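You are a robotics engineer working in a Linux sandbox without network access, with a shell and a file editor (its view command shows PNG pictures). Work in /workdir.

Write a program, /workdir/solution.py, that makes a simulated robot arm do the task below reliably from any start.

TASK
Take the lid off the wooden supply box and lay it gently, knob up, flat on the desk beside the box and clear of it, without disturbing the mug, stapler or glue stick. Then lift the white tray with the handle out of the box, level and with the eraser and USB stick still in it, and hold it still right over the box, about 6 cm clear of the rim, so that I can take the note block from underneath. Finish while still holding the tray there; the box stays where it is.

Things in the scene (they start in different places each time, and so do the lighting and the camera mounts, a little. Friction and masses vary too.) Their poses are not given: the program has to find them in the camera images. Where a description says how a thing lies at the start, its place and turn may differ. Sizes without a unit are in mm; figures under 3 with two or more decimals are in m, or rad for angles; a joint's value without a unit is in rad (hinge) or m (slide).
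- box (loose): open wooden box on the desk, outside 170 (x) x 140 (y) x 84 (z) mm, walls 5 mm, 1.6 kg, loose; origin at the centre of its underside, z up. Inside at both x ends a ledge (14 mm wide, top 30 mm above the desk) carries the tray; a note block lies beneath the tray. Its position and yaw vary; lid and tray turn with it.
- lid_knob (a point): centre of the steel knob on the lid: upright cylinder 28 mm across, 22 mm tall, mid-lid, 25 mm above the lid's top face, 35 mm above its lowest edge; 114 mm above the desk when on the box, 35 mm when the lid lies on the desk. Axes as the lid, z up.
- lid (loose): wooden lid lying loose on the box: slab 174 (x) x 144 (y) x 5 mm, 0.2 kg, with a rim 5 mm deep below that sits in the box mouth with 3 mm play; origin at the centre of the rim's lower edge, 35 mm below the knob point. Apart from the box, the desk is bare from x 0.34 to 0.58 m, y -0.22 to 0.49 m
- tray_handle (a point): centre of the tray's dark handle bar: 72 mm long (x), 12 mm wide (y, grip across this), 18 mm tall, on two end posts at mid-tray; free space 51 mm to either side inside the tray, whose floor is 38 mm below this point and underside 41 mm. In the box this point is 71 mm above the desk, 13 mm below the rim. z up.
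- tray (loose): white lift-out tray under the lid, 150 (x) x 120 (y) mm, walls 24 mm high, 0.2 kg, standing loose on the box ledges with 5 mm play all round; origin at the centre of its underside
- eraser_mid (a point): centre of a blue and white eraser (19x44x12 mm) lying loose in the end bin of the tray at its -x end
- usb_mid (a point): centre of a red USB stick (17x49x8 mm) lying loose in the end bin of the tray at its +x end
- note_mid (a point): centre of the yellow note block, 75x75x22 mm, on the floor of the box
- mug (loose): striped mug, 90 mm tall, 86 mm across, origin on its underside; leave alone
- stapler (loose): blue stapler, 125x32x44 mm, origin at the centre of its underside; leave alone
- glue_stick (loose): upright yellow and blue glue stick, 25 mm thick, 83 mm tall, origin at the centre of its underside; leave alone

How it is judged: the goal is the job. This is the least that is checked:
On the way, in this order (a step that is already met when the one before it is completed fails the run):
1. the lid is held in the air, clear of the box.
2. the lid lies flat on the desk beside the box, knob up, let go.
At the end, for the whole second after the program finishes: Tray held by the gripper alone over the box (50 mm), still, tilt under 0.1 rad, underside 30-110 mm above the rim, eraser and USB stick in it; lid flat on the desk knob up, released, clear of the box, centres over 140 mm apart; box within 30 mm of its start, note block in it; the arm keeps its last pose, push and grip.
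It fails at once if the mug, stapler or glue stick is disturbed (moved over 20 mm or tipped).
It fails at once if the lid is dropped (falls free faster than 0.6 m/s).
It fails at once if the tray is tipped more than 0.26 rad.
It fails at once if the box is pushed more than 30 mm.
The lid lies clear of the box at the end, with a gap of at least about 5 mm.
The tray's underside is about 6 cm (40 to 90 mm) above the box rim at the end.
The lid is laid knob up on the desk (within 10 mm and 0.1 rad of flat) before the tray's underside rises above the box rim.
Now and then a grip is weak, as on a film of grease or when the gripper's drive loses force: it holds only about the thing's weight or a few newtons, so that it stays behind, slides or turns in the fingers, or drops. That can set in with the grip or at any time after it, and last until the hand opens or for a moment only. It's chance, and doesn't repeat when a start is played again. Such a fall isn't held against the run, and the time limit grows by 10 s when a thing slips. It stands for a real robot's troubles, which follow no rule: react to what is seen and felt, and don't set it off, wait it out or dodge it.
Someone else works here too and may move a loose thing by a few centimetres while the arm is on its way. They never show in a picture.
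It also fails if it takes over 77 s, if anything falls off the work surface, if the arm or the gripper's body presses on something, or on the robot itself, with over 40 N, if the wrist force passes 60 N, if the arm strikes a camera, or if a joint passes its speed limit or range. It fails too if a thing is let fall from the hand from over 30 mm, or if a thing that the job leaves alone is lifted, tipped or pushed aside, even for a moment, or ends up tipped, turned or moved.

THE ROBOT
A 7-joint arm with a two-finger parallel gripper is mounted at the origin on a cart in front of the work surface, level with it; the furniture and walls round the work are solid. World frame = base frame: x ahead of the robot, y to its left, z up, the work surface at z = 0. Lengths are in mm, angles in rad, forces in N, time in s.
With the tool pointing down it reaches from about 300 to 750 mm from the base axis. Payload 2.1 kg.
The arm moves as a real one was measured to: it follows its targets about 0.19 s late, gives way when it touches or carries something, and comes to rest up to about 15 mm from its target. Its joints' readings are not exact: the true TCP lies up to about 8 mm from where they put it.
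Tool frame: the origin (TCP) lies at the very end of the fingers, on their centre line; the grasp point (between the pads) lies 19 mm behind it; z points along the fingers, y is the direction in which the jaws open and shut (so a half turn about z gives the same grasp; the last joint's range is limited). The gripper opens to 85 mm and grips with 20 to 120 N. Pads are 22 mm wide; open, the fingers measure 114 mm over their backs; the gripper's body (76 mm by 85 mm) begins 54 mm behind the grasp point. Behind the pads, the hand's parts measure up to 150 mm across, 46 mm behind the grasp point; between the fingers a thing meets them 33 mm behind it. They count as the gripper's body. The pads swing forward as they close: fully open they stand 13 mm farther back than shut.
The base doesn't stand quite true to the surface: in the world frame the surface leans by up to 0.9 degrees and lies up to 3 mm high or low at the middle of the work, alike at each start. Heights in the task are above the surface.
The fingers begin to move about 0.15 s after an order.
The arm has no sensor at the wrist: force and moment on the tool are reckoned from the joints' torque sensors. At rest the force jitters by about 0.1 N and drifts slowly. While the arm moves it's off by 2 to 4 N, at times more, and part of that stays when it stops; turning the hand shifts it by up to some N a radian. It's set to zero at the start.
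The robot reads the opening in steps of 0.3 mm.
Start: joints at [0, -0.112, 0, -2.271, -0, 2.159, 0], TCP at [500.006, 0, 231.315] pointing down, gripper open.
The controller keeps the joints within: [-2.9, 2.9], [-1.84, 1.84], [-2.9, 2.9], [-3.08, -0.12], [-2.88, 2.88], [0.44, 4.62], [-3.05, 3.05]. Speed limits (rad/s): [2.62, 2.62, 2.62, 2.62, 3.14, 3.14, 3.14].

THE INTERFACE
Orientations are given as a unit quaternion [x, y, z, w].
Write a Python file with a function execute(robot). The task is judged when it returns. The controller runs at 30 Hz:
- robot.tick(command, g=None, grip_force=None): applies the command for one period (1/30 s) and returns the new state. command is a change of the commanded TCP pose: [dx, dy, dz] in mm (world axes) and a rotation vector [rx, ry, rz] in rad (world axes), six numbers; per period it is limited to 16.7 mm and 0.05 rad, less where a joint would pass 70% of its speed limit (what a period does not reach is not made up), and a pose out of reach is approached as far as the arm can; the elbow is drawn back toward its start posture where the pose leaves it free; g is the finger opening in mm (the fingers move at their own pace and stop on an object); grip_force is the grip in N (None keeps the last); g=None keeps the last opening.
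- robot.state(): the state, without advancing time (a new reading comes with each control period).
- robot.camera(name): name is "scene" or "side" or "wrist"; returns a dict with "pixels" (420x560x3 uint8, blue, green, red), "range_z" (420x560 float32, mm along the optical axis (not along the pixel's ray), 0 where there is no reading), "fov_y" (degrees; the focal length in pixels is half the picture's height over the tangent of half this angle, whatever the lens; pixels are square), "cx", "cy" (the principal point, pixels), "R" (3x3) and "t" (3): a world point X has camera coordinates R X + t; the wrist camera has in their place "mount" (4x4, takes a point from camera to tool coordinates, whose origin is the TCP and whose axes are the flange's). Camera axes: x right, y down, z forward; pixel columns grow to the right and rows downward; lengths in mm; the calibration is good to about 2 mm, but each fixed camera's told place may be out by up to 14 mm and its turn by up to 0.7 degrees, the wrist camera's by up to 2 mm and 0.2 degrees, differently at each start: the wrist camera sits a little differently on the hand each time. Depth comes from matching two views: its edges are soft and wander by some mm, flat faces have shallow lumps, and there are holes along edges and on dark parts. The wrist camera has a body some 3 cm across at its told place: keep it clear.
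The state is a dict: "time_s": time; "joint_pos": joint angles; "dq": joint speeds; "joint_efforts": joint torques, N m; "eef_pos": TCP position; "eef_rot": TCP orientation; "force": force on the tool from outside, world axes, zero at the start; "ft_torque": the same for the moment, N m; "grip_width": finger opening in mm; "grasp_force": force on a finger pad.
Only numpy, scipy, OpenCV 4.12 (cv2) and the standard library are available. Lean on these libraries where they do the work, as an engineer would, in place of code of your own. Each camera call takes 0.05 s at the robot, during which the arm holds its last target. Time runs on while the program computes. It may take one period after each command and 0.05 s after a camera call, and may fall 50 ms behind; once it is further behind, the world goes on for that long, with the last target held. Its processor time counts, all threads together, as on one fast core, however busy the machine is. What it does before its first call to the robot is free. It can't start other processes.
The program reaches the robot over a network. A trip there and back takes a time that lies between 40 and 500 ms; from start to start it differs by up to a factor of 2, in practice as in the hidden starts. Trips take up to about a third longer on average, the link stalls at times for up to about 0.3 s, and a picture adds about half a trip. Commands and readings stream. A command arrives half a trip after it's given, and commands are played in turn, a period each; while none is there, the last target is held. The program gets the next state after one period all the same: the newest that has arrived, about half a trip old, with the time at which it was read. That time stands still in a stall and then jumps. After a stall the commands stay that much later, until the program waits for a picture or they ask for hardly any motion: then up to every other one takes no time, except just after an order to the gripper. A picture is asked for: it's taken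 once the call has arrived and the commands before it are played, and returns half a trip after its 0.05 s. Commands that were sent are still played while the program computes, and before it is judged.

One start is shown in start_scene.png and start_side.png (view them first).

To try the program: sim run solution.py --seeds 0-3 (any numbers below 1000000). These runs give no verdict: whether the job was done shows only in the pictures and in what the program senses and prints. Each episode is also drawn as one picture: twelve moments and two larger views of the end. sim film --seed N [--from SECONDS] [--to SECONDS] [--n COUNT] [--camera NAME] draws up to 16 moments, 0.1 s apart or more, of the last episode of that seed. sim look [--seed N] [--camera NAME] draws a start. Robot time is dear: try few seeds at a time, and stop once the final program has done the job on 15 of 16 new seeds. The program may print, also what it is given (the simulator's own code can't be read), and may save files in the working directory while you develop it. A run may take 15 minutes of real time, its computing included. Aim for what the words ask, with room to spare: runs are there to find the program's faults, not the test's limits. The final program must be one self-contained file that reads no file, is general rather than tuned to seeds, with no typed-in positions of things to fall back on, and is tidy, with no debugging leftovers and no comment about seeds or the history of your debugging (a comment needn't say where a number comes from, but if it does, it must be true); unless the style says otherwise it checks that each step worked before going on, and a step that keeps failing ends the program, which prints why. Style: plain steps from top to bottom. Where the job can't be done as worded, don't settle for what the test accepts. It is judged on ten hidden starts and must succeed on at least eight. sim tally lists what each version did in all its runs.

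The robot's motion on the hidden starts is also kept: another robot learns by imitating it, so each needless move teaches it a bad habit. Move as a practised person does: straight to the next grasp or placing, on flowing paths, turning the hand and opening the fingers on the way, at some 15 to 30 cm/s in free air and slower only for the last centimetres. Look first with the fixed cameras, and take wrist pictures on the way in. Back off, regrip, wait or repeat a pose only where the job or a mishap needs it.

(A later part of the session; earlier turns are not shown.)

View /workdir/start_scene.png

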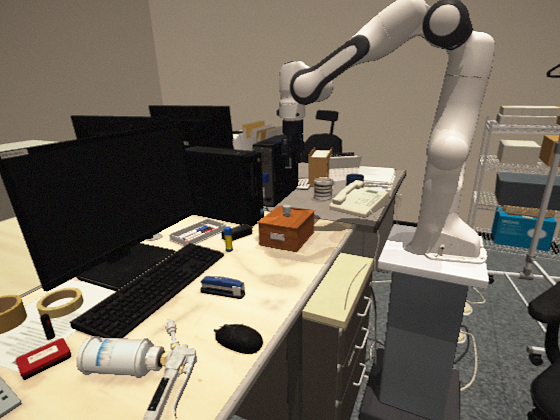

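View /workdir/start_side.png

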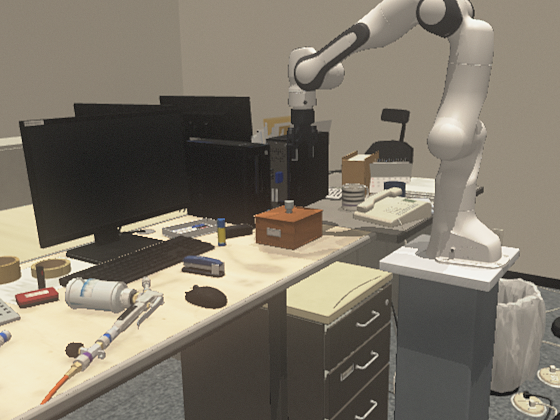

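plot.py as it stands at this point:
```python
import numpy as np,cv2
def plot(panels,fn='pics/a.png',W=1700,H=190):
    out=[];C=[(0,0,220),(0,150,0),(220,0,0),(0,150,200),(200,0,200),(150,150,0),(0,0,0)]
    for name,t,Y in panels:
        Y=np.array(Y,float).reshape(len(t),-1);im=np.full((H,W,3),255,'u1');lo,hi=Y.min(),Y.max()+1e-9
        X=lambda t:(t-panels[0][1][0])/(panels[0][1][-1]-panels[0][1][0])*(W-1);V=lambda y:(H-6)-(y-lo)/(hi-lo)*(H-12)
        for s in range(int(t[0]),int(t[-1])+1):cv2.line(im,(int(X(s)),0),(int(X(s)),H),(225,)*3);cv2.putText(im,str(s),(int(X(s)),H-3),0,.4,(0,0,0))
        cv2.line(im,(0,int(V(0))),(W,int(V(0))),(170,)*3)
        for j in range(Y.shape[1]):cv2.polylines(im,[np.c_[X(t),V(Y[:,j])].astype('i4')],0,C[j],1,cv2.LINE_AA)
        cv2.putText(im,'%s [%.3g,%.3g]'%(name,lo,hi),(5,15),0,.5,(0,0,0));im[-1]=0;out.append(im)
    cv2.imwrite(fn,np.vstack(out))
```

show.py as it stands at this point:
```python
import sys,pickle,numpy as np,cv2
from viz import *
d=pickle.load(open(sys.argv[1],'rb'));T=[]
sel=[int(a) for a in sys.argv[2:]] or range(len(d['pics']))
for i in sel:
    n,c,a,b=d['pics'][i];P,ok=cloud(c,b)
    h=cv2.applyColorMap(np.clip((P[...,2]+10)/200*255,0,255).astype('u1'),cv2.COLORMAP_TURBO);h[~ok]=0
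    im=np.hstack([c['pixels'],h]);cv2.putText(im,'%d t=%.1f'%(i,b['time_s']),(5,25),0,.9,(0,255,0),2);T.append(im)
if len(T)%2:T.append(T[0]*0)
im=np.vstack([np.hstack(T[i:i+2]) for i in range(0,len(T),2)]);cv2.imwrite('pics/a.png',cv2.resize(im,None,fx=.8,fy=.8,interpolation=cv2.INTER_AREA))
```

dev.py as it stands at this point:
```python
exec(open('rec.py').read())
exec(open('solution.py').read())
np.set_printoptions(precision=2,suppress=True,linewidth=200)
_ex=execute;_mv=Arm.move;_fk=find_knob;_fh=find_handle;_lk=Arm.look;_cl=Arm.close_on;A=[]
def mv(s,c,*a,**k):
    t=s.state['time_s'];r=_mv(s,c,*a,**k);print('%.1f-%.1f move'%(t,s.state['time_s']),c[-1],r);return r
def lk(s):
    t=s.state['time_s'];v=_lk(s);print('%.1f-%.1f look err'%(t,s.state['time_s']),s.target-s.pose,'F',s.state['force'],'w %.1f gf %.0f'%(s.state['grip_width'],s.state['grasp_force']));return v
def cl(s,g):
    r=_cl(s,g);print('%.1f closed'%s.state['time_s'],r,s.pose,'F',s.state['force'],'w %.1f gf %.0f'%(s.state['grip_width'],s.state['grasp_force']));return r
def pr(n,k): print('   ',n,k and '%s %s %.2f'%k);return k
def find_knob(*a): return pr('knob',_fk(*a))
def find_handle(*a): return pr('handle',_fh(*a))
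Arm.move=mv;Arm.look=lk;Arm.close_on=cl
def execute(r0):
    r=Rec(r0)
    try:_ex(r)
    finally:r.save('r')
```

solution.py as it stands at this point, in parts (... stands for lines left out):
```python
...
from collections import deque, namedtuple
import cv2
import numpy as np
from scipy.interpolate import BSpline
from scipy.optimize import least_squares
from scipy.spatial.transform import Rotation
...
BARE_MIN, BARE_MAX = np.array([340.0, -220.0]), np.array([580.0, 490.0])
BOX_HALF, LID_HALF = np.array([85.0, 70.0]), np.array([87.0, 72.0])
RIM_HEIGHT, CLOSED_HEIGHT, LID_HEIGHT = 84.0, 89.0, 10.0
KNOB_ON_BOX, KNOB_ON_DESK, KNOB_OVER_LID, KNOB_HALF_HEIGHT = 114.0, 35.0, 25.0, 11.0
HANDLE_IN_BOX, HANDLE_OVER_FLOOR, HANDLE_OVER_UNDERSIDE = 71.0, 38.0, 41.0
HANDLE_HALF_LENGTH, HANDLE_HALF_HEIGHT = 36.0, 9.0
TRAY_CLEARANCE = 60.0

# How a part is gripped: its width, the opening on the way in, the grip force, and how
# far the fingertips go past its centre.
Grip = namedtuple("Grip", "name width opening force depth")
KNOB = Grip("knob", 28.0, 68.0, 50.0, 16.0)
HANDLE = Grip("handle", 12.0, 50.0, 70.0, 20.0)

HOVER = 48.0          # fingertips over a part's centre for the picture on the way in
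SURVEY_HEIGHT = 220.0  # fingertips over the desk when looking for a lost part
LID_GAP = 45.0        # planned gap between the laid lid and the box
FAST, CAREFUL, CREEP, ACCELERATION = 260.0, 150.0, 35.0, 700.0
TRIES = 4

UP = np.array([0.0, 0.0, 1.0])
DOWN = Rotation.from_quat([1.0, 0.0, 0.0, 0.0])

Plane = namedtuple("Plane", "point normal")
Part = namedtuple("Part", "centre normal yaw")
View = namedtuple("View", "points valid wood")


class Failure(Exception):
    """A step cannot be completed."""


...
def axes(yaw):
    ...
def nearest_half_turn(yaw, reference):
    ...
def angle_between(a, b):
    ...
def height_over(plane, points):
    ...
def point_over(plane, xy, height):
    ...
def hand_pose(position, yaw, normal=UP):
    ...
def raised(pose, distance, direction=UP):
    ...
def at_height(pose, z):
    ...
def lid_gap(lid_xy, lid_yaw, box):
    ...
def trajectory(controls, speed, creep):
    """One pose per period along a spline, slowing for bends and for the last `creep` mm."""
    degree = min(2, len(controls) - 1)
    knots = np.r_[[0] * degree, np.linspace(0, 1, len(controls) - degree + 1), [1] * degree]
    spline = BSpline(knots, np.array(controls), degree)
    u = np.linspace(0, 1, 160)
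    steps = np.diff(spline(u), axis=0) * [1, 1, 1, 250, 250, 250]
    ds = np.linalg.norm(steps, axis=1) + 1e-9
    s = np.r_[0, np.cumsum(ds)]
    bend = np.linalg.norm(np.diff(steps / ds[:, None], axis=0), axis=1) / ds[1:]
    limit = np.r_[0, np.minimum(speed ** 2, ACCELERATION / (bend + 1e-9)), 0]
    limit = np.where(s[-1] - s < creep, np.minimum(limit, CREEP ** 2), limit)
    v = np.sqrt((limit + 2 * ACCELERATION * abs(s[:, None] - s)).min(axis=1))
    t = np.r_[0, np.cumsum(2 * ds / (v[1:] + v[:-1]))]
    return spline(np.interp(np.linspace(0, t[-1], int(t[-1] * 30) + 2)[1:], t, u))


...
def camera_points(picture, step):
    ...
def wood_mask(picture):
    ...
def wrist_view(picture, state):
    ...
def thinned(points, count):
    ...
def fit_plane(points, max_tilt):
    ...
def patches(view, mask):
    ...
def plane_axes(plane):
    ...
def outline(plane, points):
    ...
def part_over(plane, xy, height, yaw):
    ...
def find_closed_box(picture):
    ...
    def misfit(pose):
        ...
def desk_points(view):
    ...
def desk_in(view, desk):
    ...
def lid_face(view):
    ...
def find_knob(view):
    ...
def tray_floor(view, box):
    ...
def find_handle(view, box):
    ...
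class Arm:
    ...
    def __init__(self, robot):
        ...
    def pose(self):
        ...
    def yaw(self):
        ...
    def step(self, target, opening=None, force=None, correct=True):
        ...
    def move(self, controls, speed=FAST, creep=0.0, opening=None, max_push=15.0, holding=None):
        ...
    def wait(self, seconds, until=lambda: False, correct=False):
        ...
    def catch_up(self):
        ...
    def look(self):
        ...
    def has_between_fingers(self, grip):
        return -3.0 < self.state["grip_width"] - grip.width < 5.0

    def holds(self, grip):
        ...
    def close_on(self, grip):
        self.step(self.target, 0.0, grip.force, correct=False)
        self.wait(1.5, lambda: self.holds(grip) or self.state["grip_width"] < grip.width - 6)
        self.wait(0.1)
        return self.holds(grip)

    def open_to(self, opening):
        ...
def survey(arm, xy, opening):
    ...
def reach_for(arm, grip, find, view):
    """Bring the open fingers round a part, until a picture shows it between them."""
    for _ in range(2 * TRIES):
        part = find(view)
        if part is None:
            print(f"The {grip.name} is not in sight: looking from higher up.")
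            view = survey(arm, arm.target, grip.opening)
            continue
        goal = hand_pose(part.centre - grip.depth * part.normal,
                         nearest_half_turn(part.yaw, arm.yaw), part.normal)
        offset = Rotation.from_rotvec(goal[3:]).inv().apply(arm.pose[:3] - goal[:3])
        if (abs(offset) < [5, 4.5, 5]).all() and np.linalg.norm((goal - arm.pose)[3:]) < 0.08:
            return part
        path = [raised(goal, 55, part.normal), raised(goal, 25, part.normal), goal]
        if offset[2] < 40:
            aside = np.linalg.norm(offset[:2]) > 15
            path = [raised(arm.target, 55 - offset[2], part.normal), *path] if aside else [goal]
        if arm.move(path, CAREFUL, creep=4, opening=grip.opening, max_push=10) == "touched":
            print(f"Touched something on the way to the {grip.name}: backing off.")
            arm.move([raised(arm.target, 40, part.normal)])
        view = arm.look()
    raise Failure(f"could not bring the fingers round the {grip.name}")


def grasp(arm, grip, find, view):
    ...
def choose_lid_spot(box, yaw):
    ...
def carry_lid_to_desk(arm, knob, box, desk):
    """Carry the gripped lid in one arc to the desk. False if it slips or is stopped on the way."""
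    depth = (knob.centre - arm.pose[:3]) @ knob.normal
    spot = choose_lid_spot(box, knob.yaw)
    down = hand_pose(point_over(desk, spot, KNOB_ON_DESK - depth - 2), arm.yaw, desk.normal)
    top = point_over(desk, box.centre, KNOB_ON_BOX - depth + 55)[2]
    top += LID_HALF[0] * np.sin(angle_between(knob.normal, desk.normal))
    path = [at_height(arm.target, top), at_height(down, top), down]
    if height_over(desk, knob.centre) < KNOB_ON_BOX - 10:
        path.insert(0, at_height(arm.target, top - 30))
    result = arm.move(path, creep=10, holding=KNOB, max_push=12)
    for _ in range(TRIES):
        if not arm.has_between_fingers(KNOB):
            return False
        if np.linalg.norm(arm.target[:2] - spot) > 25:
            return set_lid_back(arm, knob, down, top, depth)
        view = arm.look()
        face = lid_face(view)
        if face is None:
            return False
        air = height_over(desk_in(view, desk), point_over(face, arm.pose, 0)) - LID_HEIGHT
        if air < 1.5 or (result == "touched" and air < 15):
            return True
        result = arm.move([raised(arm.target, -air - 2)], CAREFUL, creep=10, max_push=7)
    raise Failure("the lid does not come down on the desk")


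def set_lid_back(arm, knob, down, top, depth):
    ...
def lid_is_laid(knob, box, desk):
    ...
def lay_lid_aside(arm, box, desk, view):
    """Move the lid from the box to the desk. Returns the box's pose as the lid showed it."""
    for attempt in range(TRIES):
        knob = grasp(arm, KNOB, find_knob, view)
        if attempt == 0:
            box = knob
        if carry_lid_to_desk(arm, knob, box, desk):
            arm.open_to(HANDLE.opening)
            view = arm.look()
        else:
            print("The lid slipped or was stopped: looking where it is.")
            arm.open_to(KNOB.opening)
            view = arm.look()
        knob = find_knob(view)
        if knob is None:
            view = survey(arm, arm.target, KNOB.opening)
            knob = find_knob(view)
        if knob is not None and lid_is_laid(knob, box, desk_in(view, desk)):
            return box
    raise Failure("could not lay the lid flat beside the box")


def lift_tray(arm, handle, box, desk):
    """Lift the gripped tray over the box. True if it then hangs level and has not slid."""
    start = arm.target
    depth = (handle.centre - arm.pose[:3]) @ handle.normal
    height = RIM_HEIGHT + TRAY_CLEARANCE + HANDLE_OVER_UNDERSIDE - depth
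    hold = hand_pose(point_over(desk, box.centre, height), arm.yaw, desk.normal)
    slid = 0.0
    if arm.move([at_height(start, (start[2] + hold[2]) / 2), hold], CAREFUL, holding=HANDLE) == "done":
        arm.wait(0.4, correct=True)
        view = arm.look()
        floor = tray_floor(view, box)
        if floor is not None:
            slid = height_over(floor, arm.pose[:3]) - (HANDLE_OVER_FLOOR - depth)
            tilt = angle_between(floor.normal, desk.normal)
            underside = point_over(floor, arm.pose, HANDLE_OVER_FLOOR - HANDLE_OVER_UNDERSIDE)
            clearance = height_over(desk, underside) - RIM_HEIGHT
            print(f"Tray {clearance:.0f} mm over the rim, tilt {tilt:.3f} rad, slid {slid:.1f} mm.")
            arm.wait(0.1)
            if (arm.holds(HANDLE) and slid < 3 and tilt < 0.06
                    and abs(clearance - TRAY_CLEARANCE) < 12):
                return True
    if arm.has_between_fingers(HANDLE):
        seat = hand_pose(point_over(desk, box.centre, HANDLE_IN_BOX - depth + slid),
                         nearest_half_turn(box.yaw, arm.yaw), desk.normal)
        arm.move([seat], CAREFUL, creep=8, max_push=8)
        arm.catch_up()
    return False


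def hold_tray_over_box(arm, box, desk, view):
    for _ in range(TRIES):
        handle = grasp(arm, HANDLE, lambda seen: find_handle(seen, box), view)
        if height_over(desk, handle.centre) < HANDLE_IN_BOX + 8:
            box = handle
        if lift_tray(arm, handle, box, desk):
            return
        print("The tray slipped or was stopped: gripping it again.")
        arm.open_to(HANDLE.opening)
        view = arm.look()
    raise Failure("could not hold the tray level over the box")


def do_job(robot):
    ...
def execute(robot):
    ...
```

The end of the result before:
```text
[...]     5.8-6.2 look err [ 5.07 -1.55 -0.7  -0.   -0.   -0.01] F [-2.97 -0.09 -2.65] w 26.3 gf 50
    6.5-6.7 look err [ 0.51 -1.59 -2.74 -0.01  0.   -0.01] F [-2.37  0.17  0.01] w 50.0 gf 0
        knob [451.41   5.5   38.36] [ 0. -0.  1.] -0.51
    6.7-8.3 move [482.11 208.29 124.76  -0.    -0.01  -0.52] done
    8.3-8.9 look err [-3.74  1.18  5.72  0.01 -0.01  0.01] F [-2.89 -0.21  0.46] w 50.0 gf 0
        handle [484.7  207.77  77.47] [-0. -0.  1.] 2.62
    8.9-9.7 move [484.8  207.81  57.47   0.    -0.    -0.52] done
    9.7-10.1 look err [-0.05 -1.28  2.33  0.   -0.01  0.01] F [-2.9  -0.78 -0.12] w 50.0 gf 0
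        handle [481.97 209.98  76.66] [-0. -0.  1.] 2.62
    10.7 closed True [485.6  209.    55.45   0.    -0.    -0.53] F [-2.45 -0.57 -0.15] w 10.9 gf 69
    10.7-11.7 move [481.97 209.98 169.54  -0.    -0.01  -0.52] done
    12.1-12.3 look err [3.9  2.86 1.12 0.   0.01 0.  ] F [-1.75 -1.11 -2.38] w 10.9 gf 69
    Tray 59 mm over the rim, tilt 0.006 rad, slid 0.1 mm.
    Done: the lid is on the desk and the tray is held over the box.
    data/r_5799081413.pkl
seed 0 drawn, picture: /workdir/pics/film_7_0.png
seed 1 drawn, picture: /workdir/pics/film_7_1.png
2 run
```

```bash
cd /workdir; cat > tr.py <<'E'
import sys,pickle,numpy as np
from plot import plot
L=pickle.load(open(sys.argv[1],'rb'))['log'];g=lambda k:np.array([l[k] for l in L]);t=g('time_s');p=g('eef_pos');c=g('cum')[:,:3]+[499.6,0,229.2]
v=np.linalg.norm(np.diff(p,axis=0,prepend=p[:1]),axis=1)/np.maximum(np.diff(t,prepend=0),1e-3)
plot([('xyz'[i],t,np.c_[p[:,i],c[:,i]]) for i in range(3)]+[('v',t,v),('F',t,g('force')),('T',t,g('ft_torque')),('w,gf',t,np.c_[g('grip_width'),g('grasp_force')])],'pics/b.png',H=160)
E
python3 tr.py data/r_5798690568.pkl; python3 show.py data/r_5798690568.pkl 2 4 5 6 7 8
```

View /workdir/pics/b.png

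View /workdir/pics/a.png

View /workdir/pics/film_7_0.png

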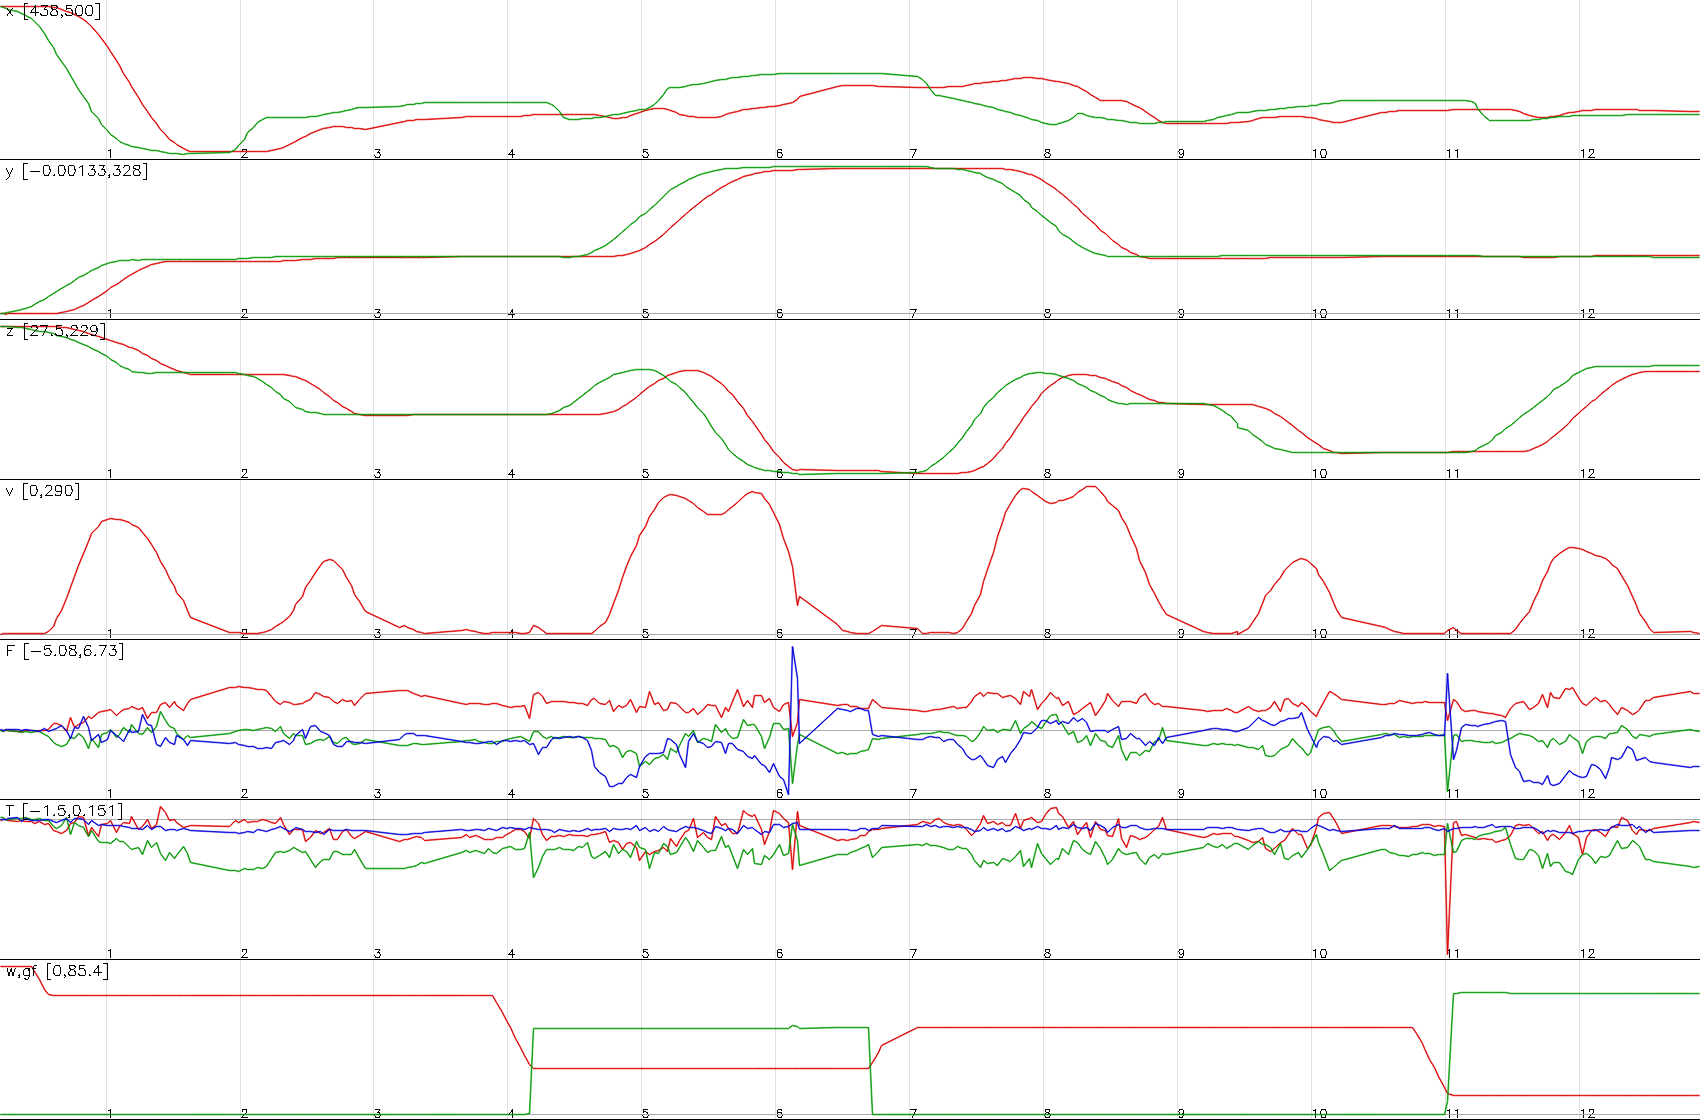

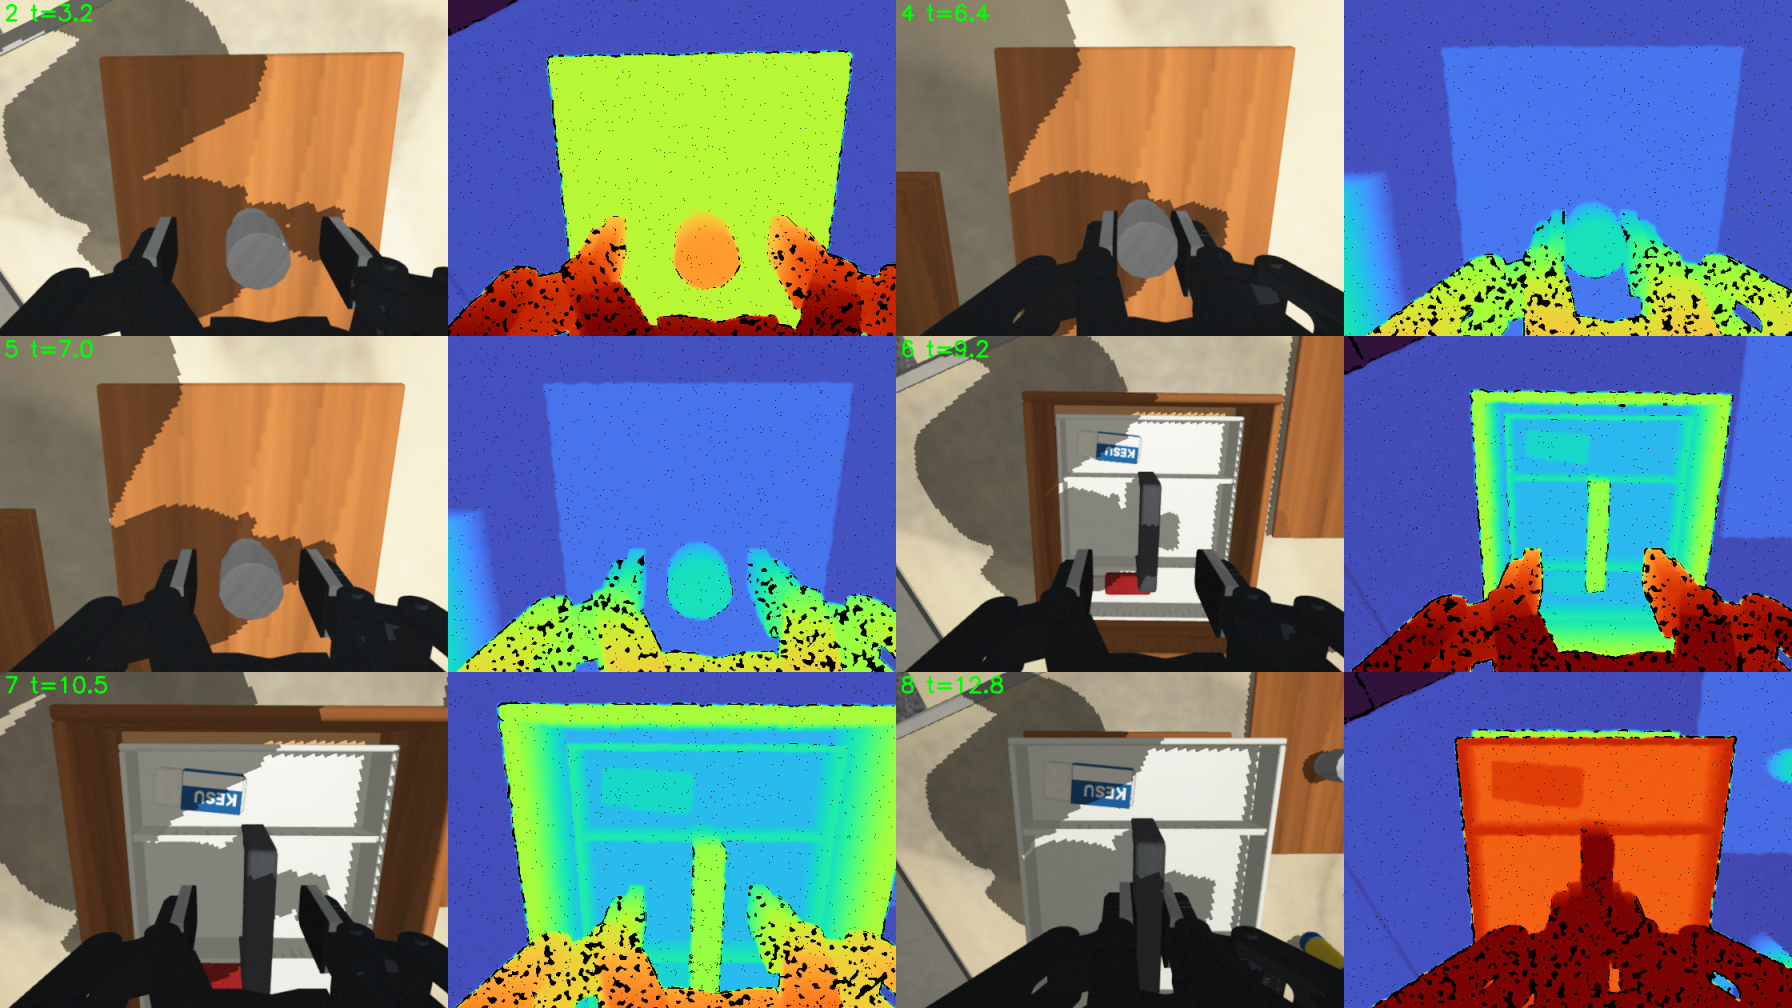

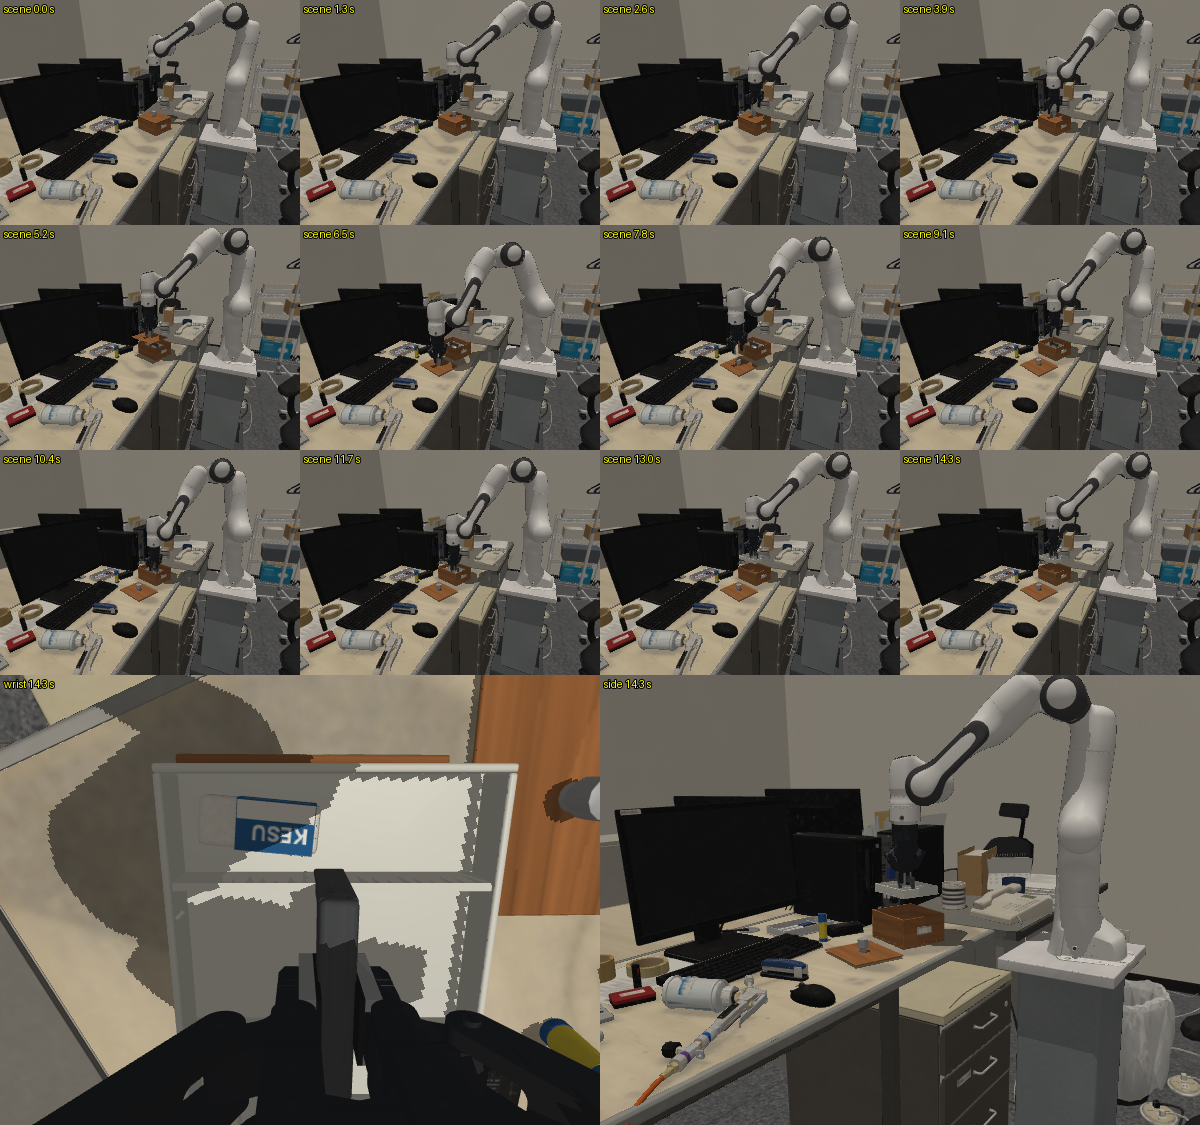

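```bash
cd /workdir; python3 - <<'E'
s=open('solution.py').read()
def rep(a,b):
    global s
    assert s.count(a)==1,a
    s=s.replace(a,b)
rep('''    limit = np.where(s[-1] - s < creep, np.minimum(limit, CREEP ** 2), limit)
''','''    if creep:
        limit = np.minimum(limit, (CREEP + 5 * np.maximum(s[-1] - s - creep, 0)) ** 2)
''')
rep("260.0, 150.0, 35.0, 700.0","260.0, 150.0, 30.0, 700.0")
rep("arm.move(path, creep=10, holding","arm.move(path, creep=14, holding")
rep("CAREFUL, creep=4, opening","CAREFUL, creep=1, opening")
rep("-3.0 < self.state","-4.5 < self.state")
rep('''        self.wait(1.5, lambda: self.holds(grip) or self.state["grip_width"] < grip.width - 6)
        self.wait(0.1)
        return self.holds(grip)
''','''        self.wait(1.5, lambda: self.state["grip_width"] < grip.width + 2)
        self.wait(0.1)
        return self.wait(0.5, lambda: self.holds(grip))
''')
rep('''the grip force, and how
# far the fingertips go past its centre.''','''the grip force, how far
# the fingertips go past its centre, and how far off the middle of the pads it may be.''')
rep("force depth\")","force depth leeway\")")
rep("50.0, 16.0)","50.0, 17.0, 6.5)");rep("70.0, 20.0)","70.0, 20.0, 5.0)")
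rep('''        if (abs(offset) < [5, 4.5, 5]).all() and np.linalg.norm((goal - arm.pose)[3:]) < 0.08:
''','''        askew = np.linalg.norm((goal - arm.pose)[3:])
        if (abs(offset) < [grip.leeway, 5, 5]).all() and askew < 0.08:
''')
rep("path = [raised(goal, 55, part.normal), raised","path = [raised(goal, max(55, offset[2] - 10), part.normal), raised")
a=s.index("def lift_tray");b=s.index("    if arm.has_between_fingers(HANDLE)")
s=s[:a]+'''def measure_tray(arm, box, desk):
    """Height of the fingertips over the tray's floor, its tilt, and its clearance over the rim."""
    floor = tray_floor(arm.look(), box)
    if floor is None:
        return None
    underside = point_over(floor, arm.pose, HANDLE_OVER_FLOOR - HANDLE_OVER_UNDERSIDE)
    return Hang(height_over(floor, arm.pose[:3]), angle_between(floor.normal, desk.normal),
                height_over(desk, underside) - RIM_HEIGHT)


def lift_tray(arm, handle, box, desk):
    """Lift the gripped tray over the box. Unless it then hangs level and firm, set it back."""
    depth = (handle.centre - arm.pose[:3]) @ handle.normal
    height = RIM_HEIGHT + TRAY_CLEARANCE + HANDLE_OVER_UNDERSIDE - depth
    hold = hand_pose(point_over(desk, box.centre, height), nearest_half_turn(box.yaw, arm.yaw),
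                     desk.normal)
    halfway = at_height(arm.target, (arm.target[2] + hold[2]) / 2)
    slid = 0.0
    if arm.move([halfway, hold], CAREFUL, holding=HANDLE) == "done":
        first = measure_tray(arm, box, desk)
        arm.wait(0.2, correct=True)
        second = measure_tray(arm, box, desk)
        if first and second:
            slid = second.tips - (HANDLE_OVER_FLOOR - depth)
            print(f"Tray {second.clearance:.0f} mm over the rim, tilt {second.tilt:.3f} rad, "
                  f"slid {slid:.1f} mm.")
            firm = arm.holds(HANDLE) and slid < 4 and abs(second.tips - first.tips) < 0.5
            if firm and second.tilt < 0.06 and abs(second.clearance - TRAY_CLEARANCE) < 12:
                return True
'''+s[b:]
rep('''        seat = hand_pose(point_over(desk, box.centre, HANDLE_IN_BOX - depth + slid),
                         nearest_half_turn(box.yaw, arm.yaw), desk.normal)
''','''        seat = raised(hold, HANDLE_IN_BOX - depth + slid - height)
''')
rep('''View = namedtuple''','''Hang = namedtuple("Hang", "tips tilt clearance")
View = namedtuple''')
rep('''            arm.open_to(HANDLE.opening)
            view = arm.look()
        else:''','''            arm.open_to(HANDLE.opening)
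        else:''')
rep('''            arm.open_to(KNOB.opening)
            view = arm.look()
''','''            arm.open_to(KNOB.opening)
        view = arm.look()
''')
open('solution.py','w').write(s)
E
sed -i 's/^Arm.move=mv/_mt=measure_tray\ndef measure_tray(*a):\n    r=_mt(*a);print("    hang",r and np.array(r));return r\nArm.move=mv/' dev.py
sim run dev.py --seeds 2-7
```

```text
seed 2: ran (15.78 s)
  peaks (forces smoothed over 0.04 s; joint_speed as a share of its limit): {'wrist_N': 4.94, 'joint_speed': 0.27}
  printed:
    0.2-1.4 move [424.38 136.23 162.     0.     0.     0.4 ] done
    1.4-2.0 look err [ 2.76  4.42 -1.29  0.    0.   -0.  ] F [-0.06  0.23 -0.52] w 68.1 gf 0
        knob [428.83 119.41 118.93] [ 0. -0.  1.] 0.42
    2.0-2.9 move [428.82 119.43 101.93   0.     0.     0.42] done
    2.9-3.5 look err [ 3.19 -1.28 -1.1  -0.01 -0.   -0.  ] F [ 1.18 -0.24  0.2 ] w 68.1 gf 0
        knob [429.63 122.5  119.69] [-0. -0.  1.] 0.40
    4.1 closed True [427.18 121.04 104.01   0.01  -0.     0.42] F [ 1.4  -0.52  0.53] w 26.3 gf 49
    4.1-6.4 move [460.   -68.22  21.56   0.     0.     0.42] done
    6.4-6.7 look err [-2.35  0.51 -1.35 -0.   -0.   -0.  ] F [-0.85  0.09  1.55] w 26.3 gf 50
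    6.7-6.9 move [460.   -68.22  16.31   0.     0.     0.42] done
    6.9-7.2 look err [-3.37  0.54 -6.39 -0.    0.   -0.  ] F [-1.27  0.02  2.93] w 26.3 gf 50
    7.6-7.9 look err [-4.13  0.1  -2.92 -0.    0.   -0.  ] F [-0.22  0.05 -0.45] w 50.0 gf 0
        knob [464.75 -69.16  36.73] [ 0.01 -0.    1.  ] 0.40
    7.9-9.5 move [429.63 122.5  123.55   0.     0.     0.4 ] done
    9.5-10.3 look err [ 4.53  0.92  4.67 -0.   -0.01  0.01] F [ 0.09 -0.33 -1.24] w 50.0 gf 0
        handle [429.6  121.34  75.9 ] [-0. -0.  1.] 0.41
    10.3-11.1 move [429.61 121.38  55.9    0.    -0.     0.41] done
    11.1-11.6 look err [ 1.23  0.07  2.75 -0.   -0.01 -0.  ] F [-0.04 -0.1   0.56] w 50.0 gf 0
        handle [428.54 124.62  75.77] [ 0. -0.  1.] 0.41
    12.3 closed True [428.93 121.62  53.42   0.     0.     0.42] F [ 0.22 -0.07 -0.15] w 10.9 gf 68
    12.3-13.3 move [428.54 124.62 167.22   0.     0.     0.41] done
    13.3-13.9 look err [0.15 2.38 2.   0.01 0.01 0.  ] F [ 1.69  0.33 -3.66] w 10.9 gf 68
        hang [15.75  0.01 57.92]
    14.1-14.4 look err [1.22 1.64 2.25 0.01 0.01 0.01] F [ 1.46  0.62 -3.36] w 10.9 gf 68
        hang [15.74  0.01 57.68]
    Tray 58 mm over the rim, tilt 0.010 rad, slid 0.1 mm.
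    Done: the lid is on the desk and the tray is held over the box.
    data/r_6069696504.pkl
seed 3: ran (14.65 s)
  peaks (forces smoothed over 0.04 s; joint_speed as a share of its limit): {'wrist_N': 5.19, 'joint_speed': 0.25}
  printed:
    0.2-1.1 move [476.36  91.67 162.     0.     0.    -0.19] done
    1.1-1.7 look err [ 0.24  0.65  3.07  0.01 -0.   -0.01] F [-0.44 -0.67 -1.26] w 68.1 gf 0
        knob [473.06  78.62 119.63] [-0.  0.  1.] -0.17
    1.7-2.5 move [473.08  78.55 102.63  -0.    -0.    -0.17] done
    2.5-3.0 look err [ 3.11  0.22 -0.34 -0.01 -0.    0.01] F [ 0.06 -1.29 -0.97] w 68.1 gf 0
        knob [472.91  80.58 119.32] [0. 0. 1.] -0.16
    3.6 closed True [470.63  78.92 103.39   0.     0.    -0.18] F [-0.45 -1.09 -1.87] w 26.3 gf 49
    3.6-5.9 move [468.4  271.06  21.64  -0.    -0.    -0.17] done
    5.9-6.2 look err [-6.57 -2.06 -5.8  -0.    0.    0.  ] F [ 0.22 -0.68  0.43] w 26.3 gf 50
    6.6-6.8 look err [-6.41 -2.58 -3.75  0.    0.01 -0.  ] F [0.29 0.16 0.14] w 50.0 gf 0
        knob [477.2  271.51  42.7 ] [-0. -0.  1.] -0.16
    6.8-8.4 move [472.91  80.58 124.32  -0.    -0.    -0.16] done
    8.4-9.2 look err [ 5.46  3.8   1.77 -0.01 -0.   -0.01] F [-0.36 -0.28 -1.23] w 50.0 gf 0
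        handle [471.88  80.78  76.57] [0. 0. 1.] 2.96
    9.2-10.0 move [471.87  80.78  56.57  -0.     0.    -0.18] done
    10.0-10.5 look err [ 2.01 -0.26  2.46 -0.   -0.   -0.  ] F [-0.97 -1.02 -1.05] w 50.0 gf 0
        handle [472.02  81.5   77.2 ] [-0. -0.  1.] 2.98
    11.1 closed True [471.32  81.48  55.05   0.     0.    -0.19] F [-0.44 -0.55 -2.51] w 10.9 gf 69
    11.1-12.1 move [472.02  81.5  168.17  -0.    -0.    -0.16] done
    12.1-12.8 look err [ 0.33 -0.78 -1.49 -0.01  0.01  0.  ] F [-0.79 -0.2  -3.33] w 10.9 gf 69
        hang [16.59  0.01 60.76]
    13.0-13.3 look err [ 0.78  0.03 -1.31 -0.    0.   -0.  ] F [-0.77 -0.07 -3.89] w 10.9 gf 69
        hang [16.66  0.   60.5 ]
    Tray 61 mm over the rim, tilt 0.004 rad, slid 0.8 mm.
    Done: the lid is on the desk and the tray is held over the box.
    data/r_6067966654.pkl
seed 4: ran (15.41 s)
  peaks (forces smoothed over 0.04 s; joint_speed as a share of its limit): {'wrist_N': 6.32, 'joint_speed': 0.34}
  printed:
    0.2-1.7 move [450.58 225.96 162.     0.     0.    -0.74] done
    1.7-2.3 look err [ 1.71  4.77  2.72 -0.   -0.    0.  ] F [-0.53  4.05  0.32] w 68.1 gf 0
        knob [453.32 217.88 119.01] [-0.  0.  1.] -0.73
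    2.3-3.1 move [453.35 217.86 102.01  -0.    -0.    -0.73] done
    3.1-3.5 look err [ 0.05 -2.21  1.04 -0.   -0.01  0.01] F [1.82 3.38 1.03] w 68.1 gf 0
        knob [452.65 220.06 118.84] [-0.  0.  1.] -0.73
    4.3 closed True [454.09 219.81 101.22  -0.     0.    -0.74] F [0.78 3.01 2.12] w 26.3 gf 50
    4.3-6.7 move [458.83 -37.33  20.24  -0.    -0.    -0.73] done
    6.7-7.1 look err [ 3.32  2.88  1.26  0.   -0.   -0.01] F [-3.03  1.92  9.46] w 26.3 gf 50
    7.1-7.3 move [458.83 -37.33  16.08  -0.    -0.    -0.73] done
    7.3-7.5 look err [ 1.28  2.25 -2.92 -0.   -0.   -0.01] F [0.23 2.29 2.18] w 26.3 gf 50
    7.8-8.0 look err [-1.31  1.02 -1.55 -0.    0.   -0.01] F [ 1.58  3.7  -0.28] w 50.0 gf 0
        knob [456.84 -39.52  36.14] [ 0. -0.  1.] -0.72
    8.0-9.8 move [452.65 220.06 123.64  -0.    -0.    -0.73] done
    9.8-10.4 look err [-3.89  2.43  5.39  0.01 -0.01  0.01] F [-0.64  2.92  0.78] w 50.0 gf 0
        handle [454.82 217.03  76.92] [-0. -0.  1.] 2.40
    10.4-11.2 move [454.9  217.06  56.92   0.    -0.    -0.74] done
    11.2-11.6 look err [ 0.   -0.96  1.63 -0.   -0.01 -0.  ] F [-0.01  3.86  0.85] w 50.0 gf 0
        handle [451.65 219.96  75.87] [-0. -0.  1.] 2.41
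    12.2 closed True [455.45 218.01  55.45   0.     0.    -0.74] F [ 0.44  4.63 -0.02] w 10.9 gf 69
    12.2-13.2 move [451.65 219.96 169.2   -0.    -0.    -0.73] done
    13.2-13.7 look err [ 2.89  2.35  0.81 -0.    0.01  0.01] F [ 0.45  3.86 -2.48] w 10.9 gf 69
        hang [17.74  0.01 59.02]
    13.9-14.1 look err [ 3.46  2.57  0.99 -0.    0.01  0.  ] F [ 0.83  3.64 -2.17] w 10.9 gf 69
        hang [17.68  0.01 58.91]
    Tray 59 mm over the rim, tilt 0.007 rad, slid 0.1 mm.
    Done: the lid is on the desk and the tray is held over the box.
    data/r_6070494062.pkl
seed 5: ran (16.14 s)
  peaks (forces smoothed over 0.04 s; joint_speed as a share of its limit): {'wrist_N': 5.16, 'joint_speed': 0.36}
  printed:
    0.2-2.3 move [427.31 174.68 162.     0.     0.    -1.54] done
    2.3-2.9 look err [ 3.94  6.88 -3.08 -0.    0.01 -0.03] F [ 4.15 -2.76  0.19] w 68.1 gf 0
        knob [414.91 171.98 118.35] [ 0. -0.  1.] -1.55
    2.9-3.7 move [414.9  171.99 101.35  -0.     0.    -1.55] done
    3.7-4.3 look err [ 0.46 -3.92  0.39 -0.   -0.02  0.01] F [ 4.14 -3.15  0.78] w 68.1 gf 0
        knob [414.78 173.49 118.78] [-0. -0.  1.] -1.55
    4.9 closed True [415.21 175.55 101.42   0.     0.02  -1.56] F [ 4.19 -3.2  -0.07] w 26.3 gf 49
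    4.9-7.3 move [460.   -45.51  19.48  -0.     0.    -1.55] done
    7.3-7.5 look err [-1.75  0.38 -0.49  0.   -0.   -0.  ] F [ 3.73 -2.74 -0.36] w 26.3 gf 50
    7.5-7.7 move [460.   -45.51  14.91  -0.     0.    -1.55] done
    7.7-7.9 look err [-2.38  0.42 -4.77 -0.   -0.   -0.  ] F [ 2.73 -2.74  2.73] w 26.3 gf 50
    8.3-8.6 look err [-3.57 -0.08 -1.88 -0.    0.   -0.  ] F [ 4.68 -2.11 -0.21] w 50.0 gf 0
        knob [461.56 -47.13  36.06] [ 0.01 -0.    1.  ] -1.54
    8.6-10.3 move [414.78 173.49 122.94  -0.     0.    -1.55] done
    10.3-10.9 look err [3.4  1.   5.72 0.02 0.01 0.01] F [ 4.09 -2.35  0.87] w 50.0 gf 0
        handle [415.88 171.14  76.61] [-0. -0.  1.] 1.58
    10.9-11.7 move [415.9  171.2   56.62   0.     0.    -1.56] done
    11.7-12.2 look err [ 0.35 -0.7   2.66  0.   -0.01  0.  ] F [ 4.63 -2.07  0.2 ] w 50.0 gf 0
        handle [414.07 174.04  75.8 ] [-0. -0.  1.] 1.59
    12.8 closed True [416.08 171.93  54.14   0.     0.01  -1.56] F [ 3.45 -2.25 -0.49] w 10.9 gf 69
    12.8-13.8 move [414.07 174.04 167.29  -0.     0.    -1.55] done
    13.8-14.3 look err [ 2.41  2.24  1.67 -0.01  0.01 -0.  ] F [ 4.41 -2.24 -2.53] w 10.9 gf 68
        hang [16.47  0.01 58.21]
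    14.6-14.8 look err [ 3.2   2.19  1.86 -0.01  0.01  0.  ] F [ 4.12 -2.56 -2.11] w 10.9 gf 68
        hang [16.43  0.01 58.06]
    Tray 58 mm over the rim, tilt 0.010 rad, slid 0.1 mm.
    Done: the lid is on the desk and the tray is held over the box.
    data/r_6070677029.pkl
seed 6: ran (14.02 s)
  peaks (forces smoothed over 0.04 s; joint_speed as a share of its limit): {'wrist_N': 4.9, 'joint_speed': 0.22}
  printed:
    0.1-0.9 move [538.73  41.15 162.     0.     0.    -0.14] done
    0.9-1.7 look err [-2.11 -0.5   2.27 -0.   -0.   -0.01] F [-0.73  0.02  0.77] w 68.1 gf 0
        knob [527.79  26.51 119.49] [0.   0.01 1.  ] -0.16
    1.7-2.5 move [527.78  26.42 102.49  -0.01   0.    -0.16] done
    2.5-3.0 look err [-0.07 -2.26 -3.38 -0.   -0.    0.  ] F [ 0.48 -0.32  0.59] w 68.1 gf 0
        knob [527.27  27.4  119.21] [0. 0. 1.] -0.16
    3.6 closed True [528.46  27.77 106.3   -0.     0.    -0.16] F [ 1.17 -0.32  2.01] w 26.1 gf 50
    3.6-5.9 move [460.   227.38  24.37  -0.     0.    -0.16] done
    5.9-6.1 look err [-1.84  1.1  -5.88 -0.    0.    0.  ] F [-0.7  -0.98  2.14] w 26.1 gf 50
    6.4-6.6 look err [-3.   -0.11 -3.93  0.    0.01 -0.  ] F [-0.23 -0.25 -0.41] w 50.0 gf 0
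        knob [461.24 226.38  42.22] [-0. -0.  1.] -0.16
    6.6-8.3 move [527.27  27.4  124.12  -0.     0.    -0.16] done
    8.3-8.9 look err [-0.91 -0.5   4.67  0.   -0.01 -0.  ] F [-0.57 -0.19  0.6 ] w 50.0 gf 0
        handle [526.42  28.87  77.52] [0. 0. 1.] 2.98
    8.9-9.6 move [526.42  28.8   57.52  -0.    -0.    -0.16] done
    9.6-10.1 look err [-1.48  0.11  2.16  0.   -0.    0.  ] F [-0.38  0.73 -0.04] w 50.0 gf 0
        handle [524.58  29.1   76.28] [0. 0. 1.] 2.99
    10.7 closed True [528.29  29.11  55.57  -0.     0.    -0.16] F [-1.37  0.45  0.46] w 10.9 gf 69
    10.7-11.7 move [524.58  29.1  169.41  -0.     0.    -0.15] done
    11.7-12.1 look err [ 5.19 -2.02  1.75 -0.01  0.   -0.  ] F [-0.84 -0.32 -2.65] w 10.9 gf 69
        hang [17.42  0.01 58.12]
    12.2-12.7 look err [ 5.52 -0.89  1.87 -0.01  0.   -0.  ] F [-0.72 -0.83 -2.3 ] w 10.9 gf 69
        hang [17.53  0.01 57.9 ]
    Tray 58 mm over the rim, tilt 0.009 rad, slid 0.2 mm.
    Done: the lid is on the desk and the tray is held over the box.
    data/r_6082380972.pkl
seed 7: ran (17.26 s)
  peaks (forces smoothed over 0.04 s; joint_speed as a share of its limit): {'wrist_N': 6.23, 'joint_speed': 0.24}
  printed:
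    0.2-2.1 move [456.65 339.03 162.     0.     0.     0.64] done
    2.1-3.0 look err [-3.41 -6.45  3.48 -0.01 -0.   -0.01] F [-1.01  1.91  0.67] w 68.1 gf 0
        knob [474.63 330.71 122.86] [-0.01 -0.    1.  ] 0.66
    3.0-3.9 move [474.81 330.72 105.86  -0.    -0.01   0.66] done
    3.9-4.4 look err [-3.44 -2.27  2.01  0.   -0.    0.  ] F [-1.77  0.73  0.29] w 68.1 gf 0
        knob [473.14 332.35 122.51] [-0.01 -0.    1.  ] 0.66
    5.1 closed True [477.57 334.92 104.32  -0.01  -0.01   0.67] F [-1.02  1.13  0.91] w 26.3 gf 49
    5.1-7.5 move [460.84  85.23  23.06  -0.    -0.01   0.66] done
    7.5-7.8 look err [ 5.33 -1.64 -1.12 -0.01  0.   -0.01] F [-1.41  1.67 -0.46] w 26.3 gf 49
    7.8-8.1 move [460.84  85.23  15.25  -0.    -0.01   0.66] done
    8.1-8.4 look err [ 1.9  -1.6  -6.11 -0.01  0.   -0.01] F [-2.52  0.6   3.5 ] w 26.3 gf 50
    8.8-9.1 look err [-0.12 -1.66 -2.18 -0.01  0.01 -0.  ] F [-1.1   1.44 -0.1 ] w 50.0 gf 0
        knob [457.1   82.63  39.08] [ 0.   -0.01  1.  ] 0.66
    9.1-10.9 move [473.14 332.35 127.55  -0.    -0.01   0.66] done
    10.9-11.7 look err [-6.67 -1.29  7.36 -0.   -0.01  0.  ] F [ 0.12 -0.61 -0.17] w 50.0 gf 0
        handle [474.23 332.81  81.35] [-0.01 -0.01  1.  ] 0.65
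    11.7-12.5 move [474.42 332.96  61.36   0.    -0.01   0.65] done
    12.5-13.2 look err [-0.83 -1.45  4.2   0.   -0.    0.  ] F [-0.85  1.72  0.96] w 50.0 gf 0
        handle [470.67 333.06  79.47] [-0.01 -0.01  1.  ] 0.67
    13.8 closed True [475.53 334.48  57.09   0.    -0.01   0.65] F [-0.91  1.82  1.26] w 10.9 gf 69
    13.8-14.8 move [470.67 333.06 171.11  -0.    -0.01   0.67] done
    14.8-15.4 look err [3.47 5.78 0.91 0.01 0.01 0.01] F [-1.19  0.66 -2.96] w 10.9 gf 69
        hang [15.52  0.01 59.18]
    15.6-15.9 look err [3.84 5.2  0.37 0.01 0.01 0.01] F [-1.55  1.3  -2.75] w 10.9 gf 69
        hang [15.64  0.01 59.61]
    Tray 60 mm over the rim, tilt 0.009 rad, slid 0.1 mm.
    Done: the lid is on the desk and the tray is held over the box.
    data/r_6087709414.pkl
seed 2 drawn, picture: /workdir/pics/film_13_2.png
seed 3 drawn, picture: /workdir/pics/film_13_3.png
seed 4 drawn, picture: /workdir/pics/film_13_4.png
seed 5 drawn, picture: /workdir/pics/film_13_5.png
seed 6 drawn, picture: /workdir/pics/film_13_6.png
seed 7 drawn, picture: /workdir/pics/film_13_7.png
6 run
```

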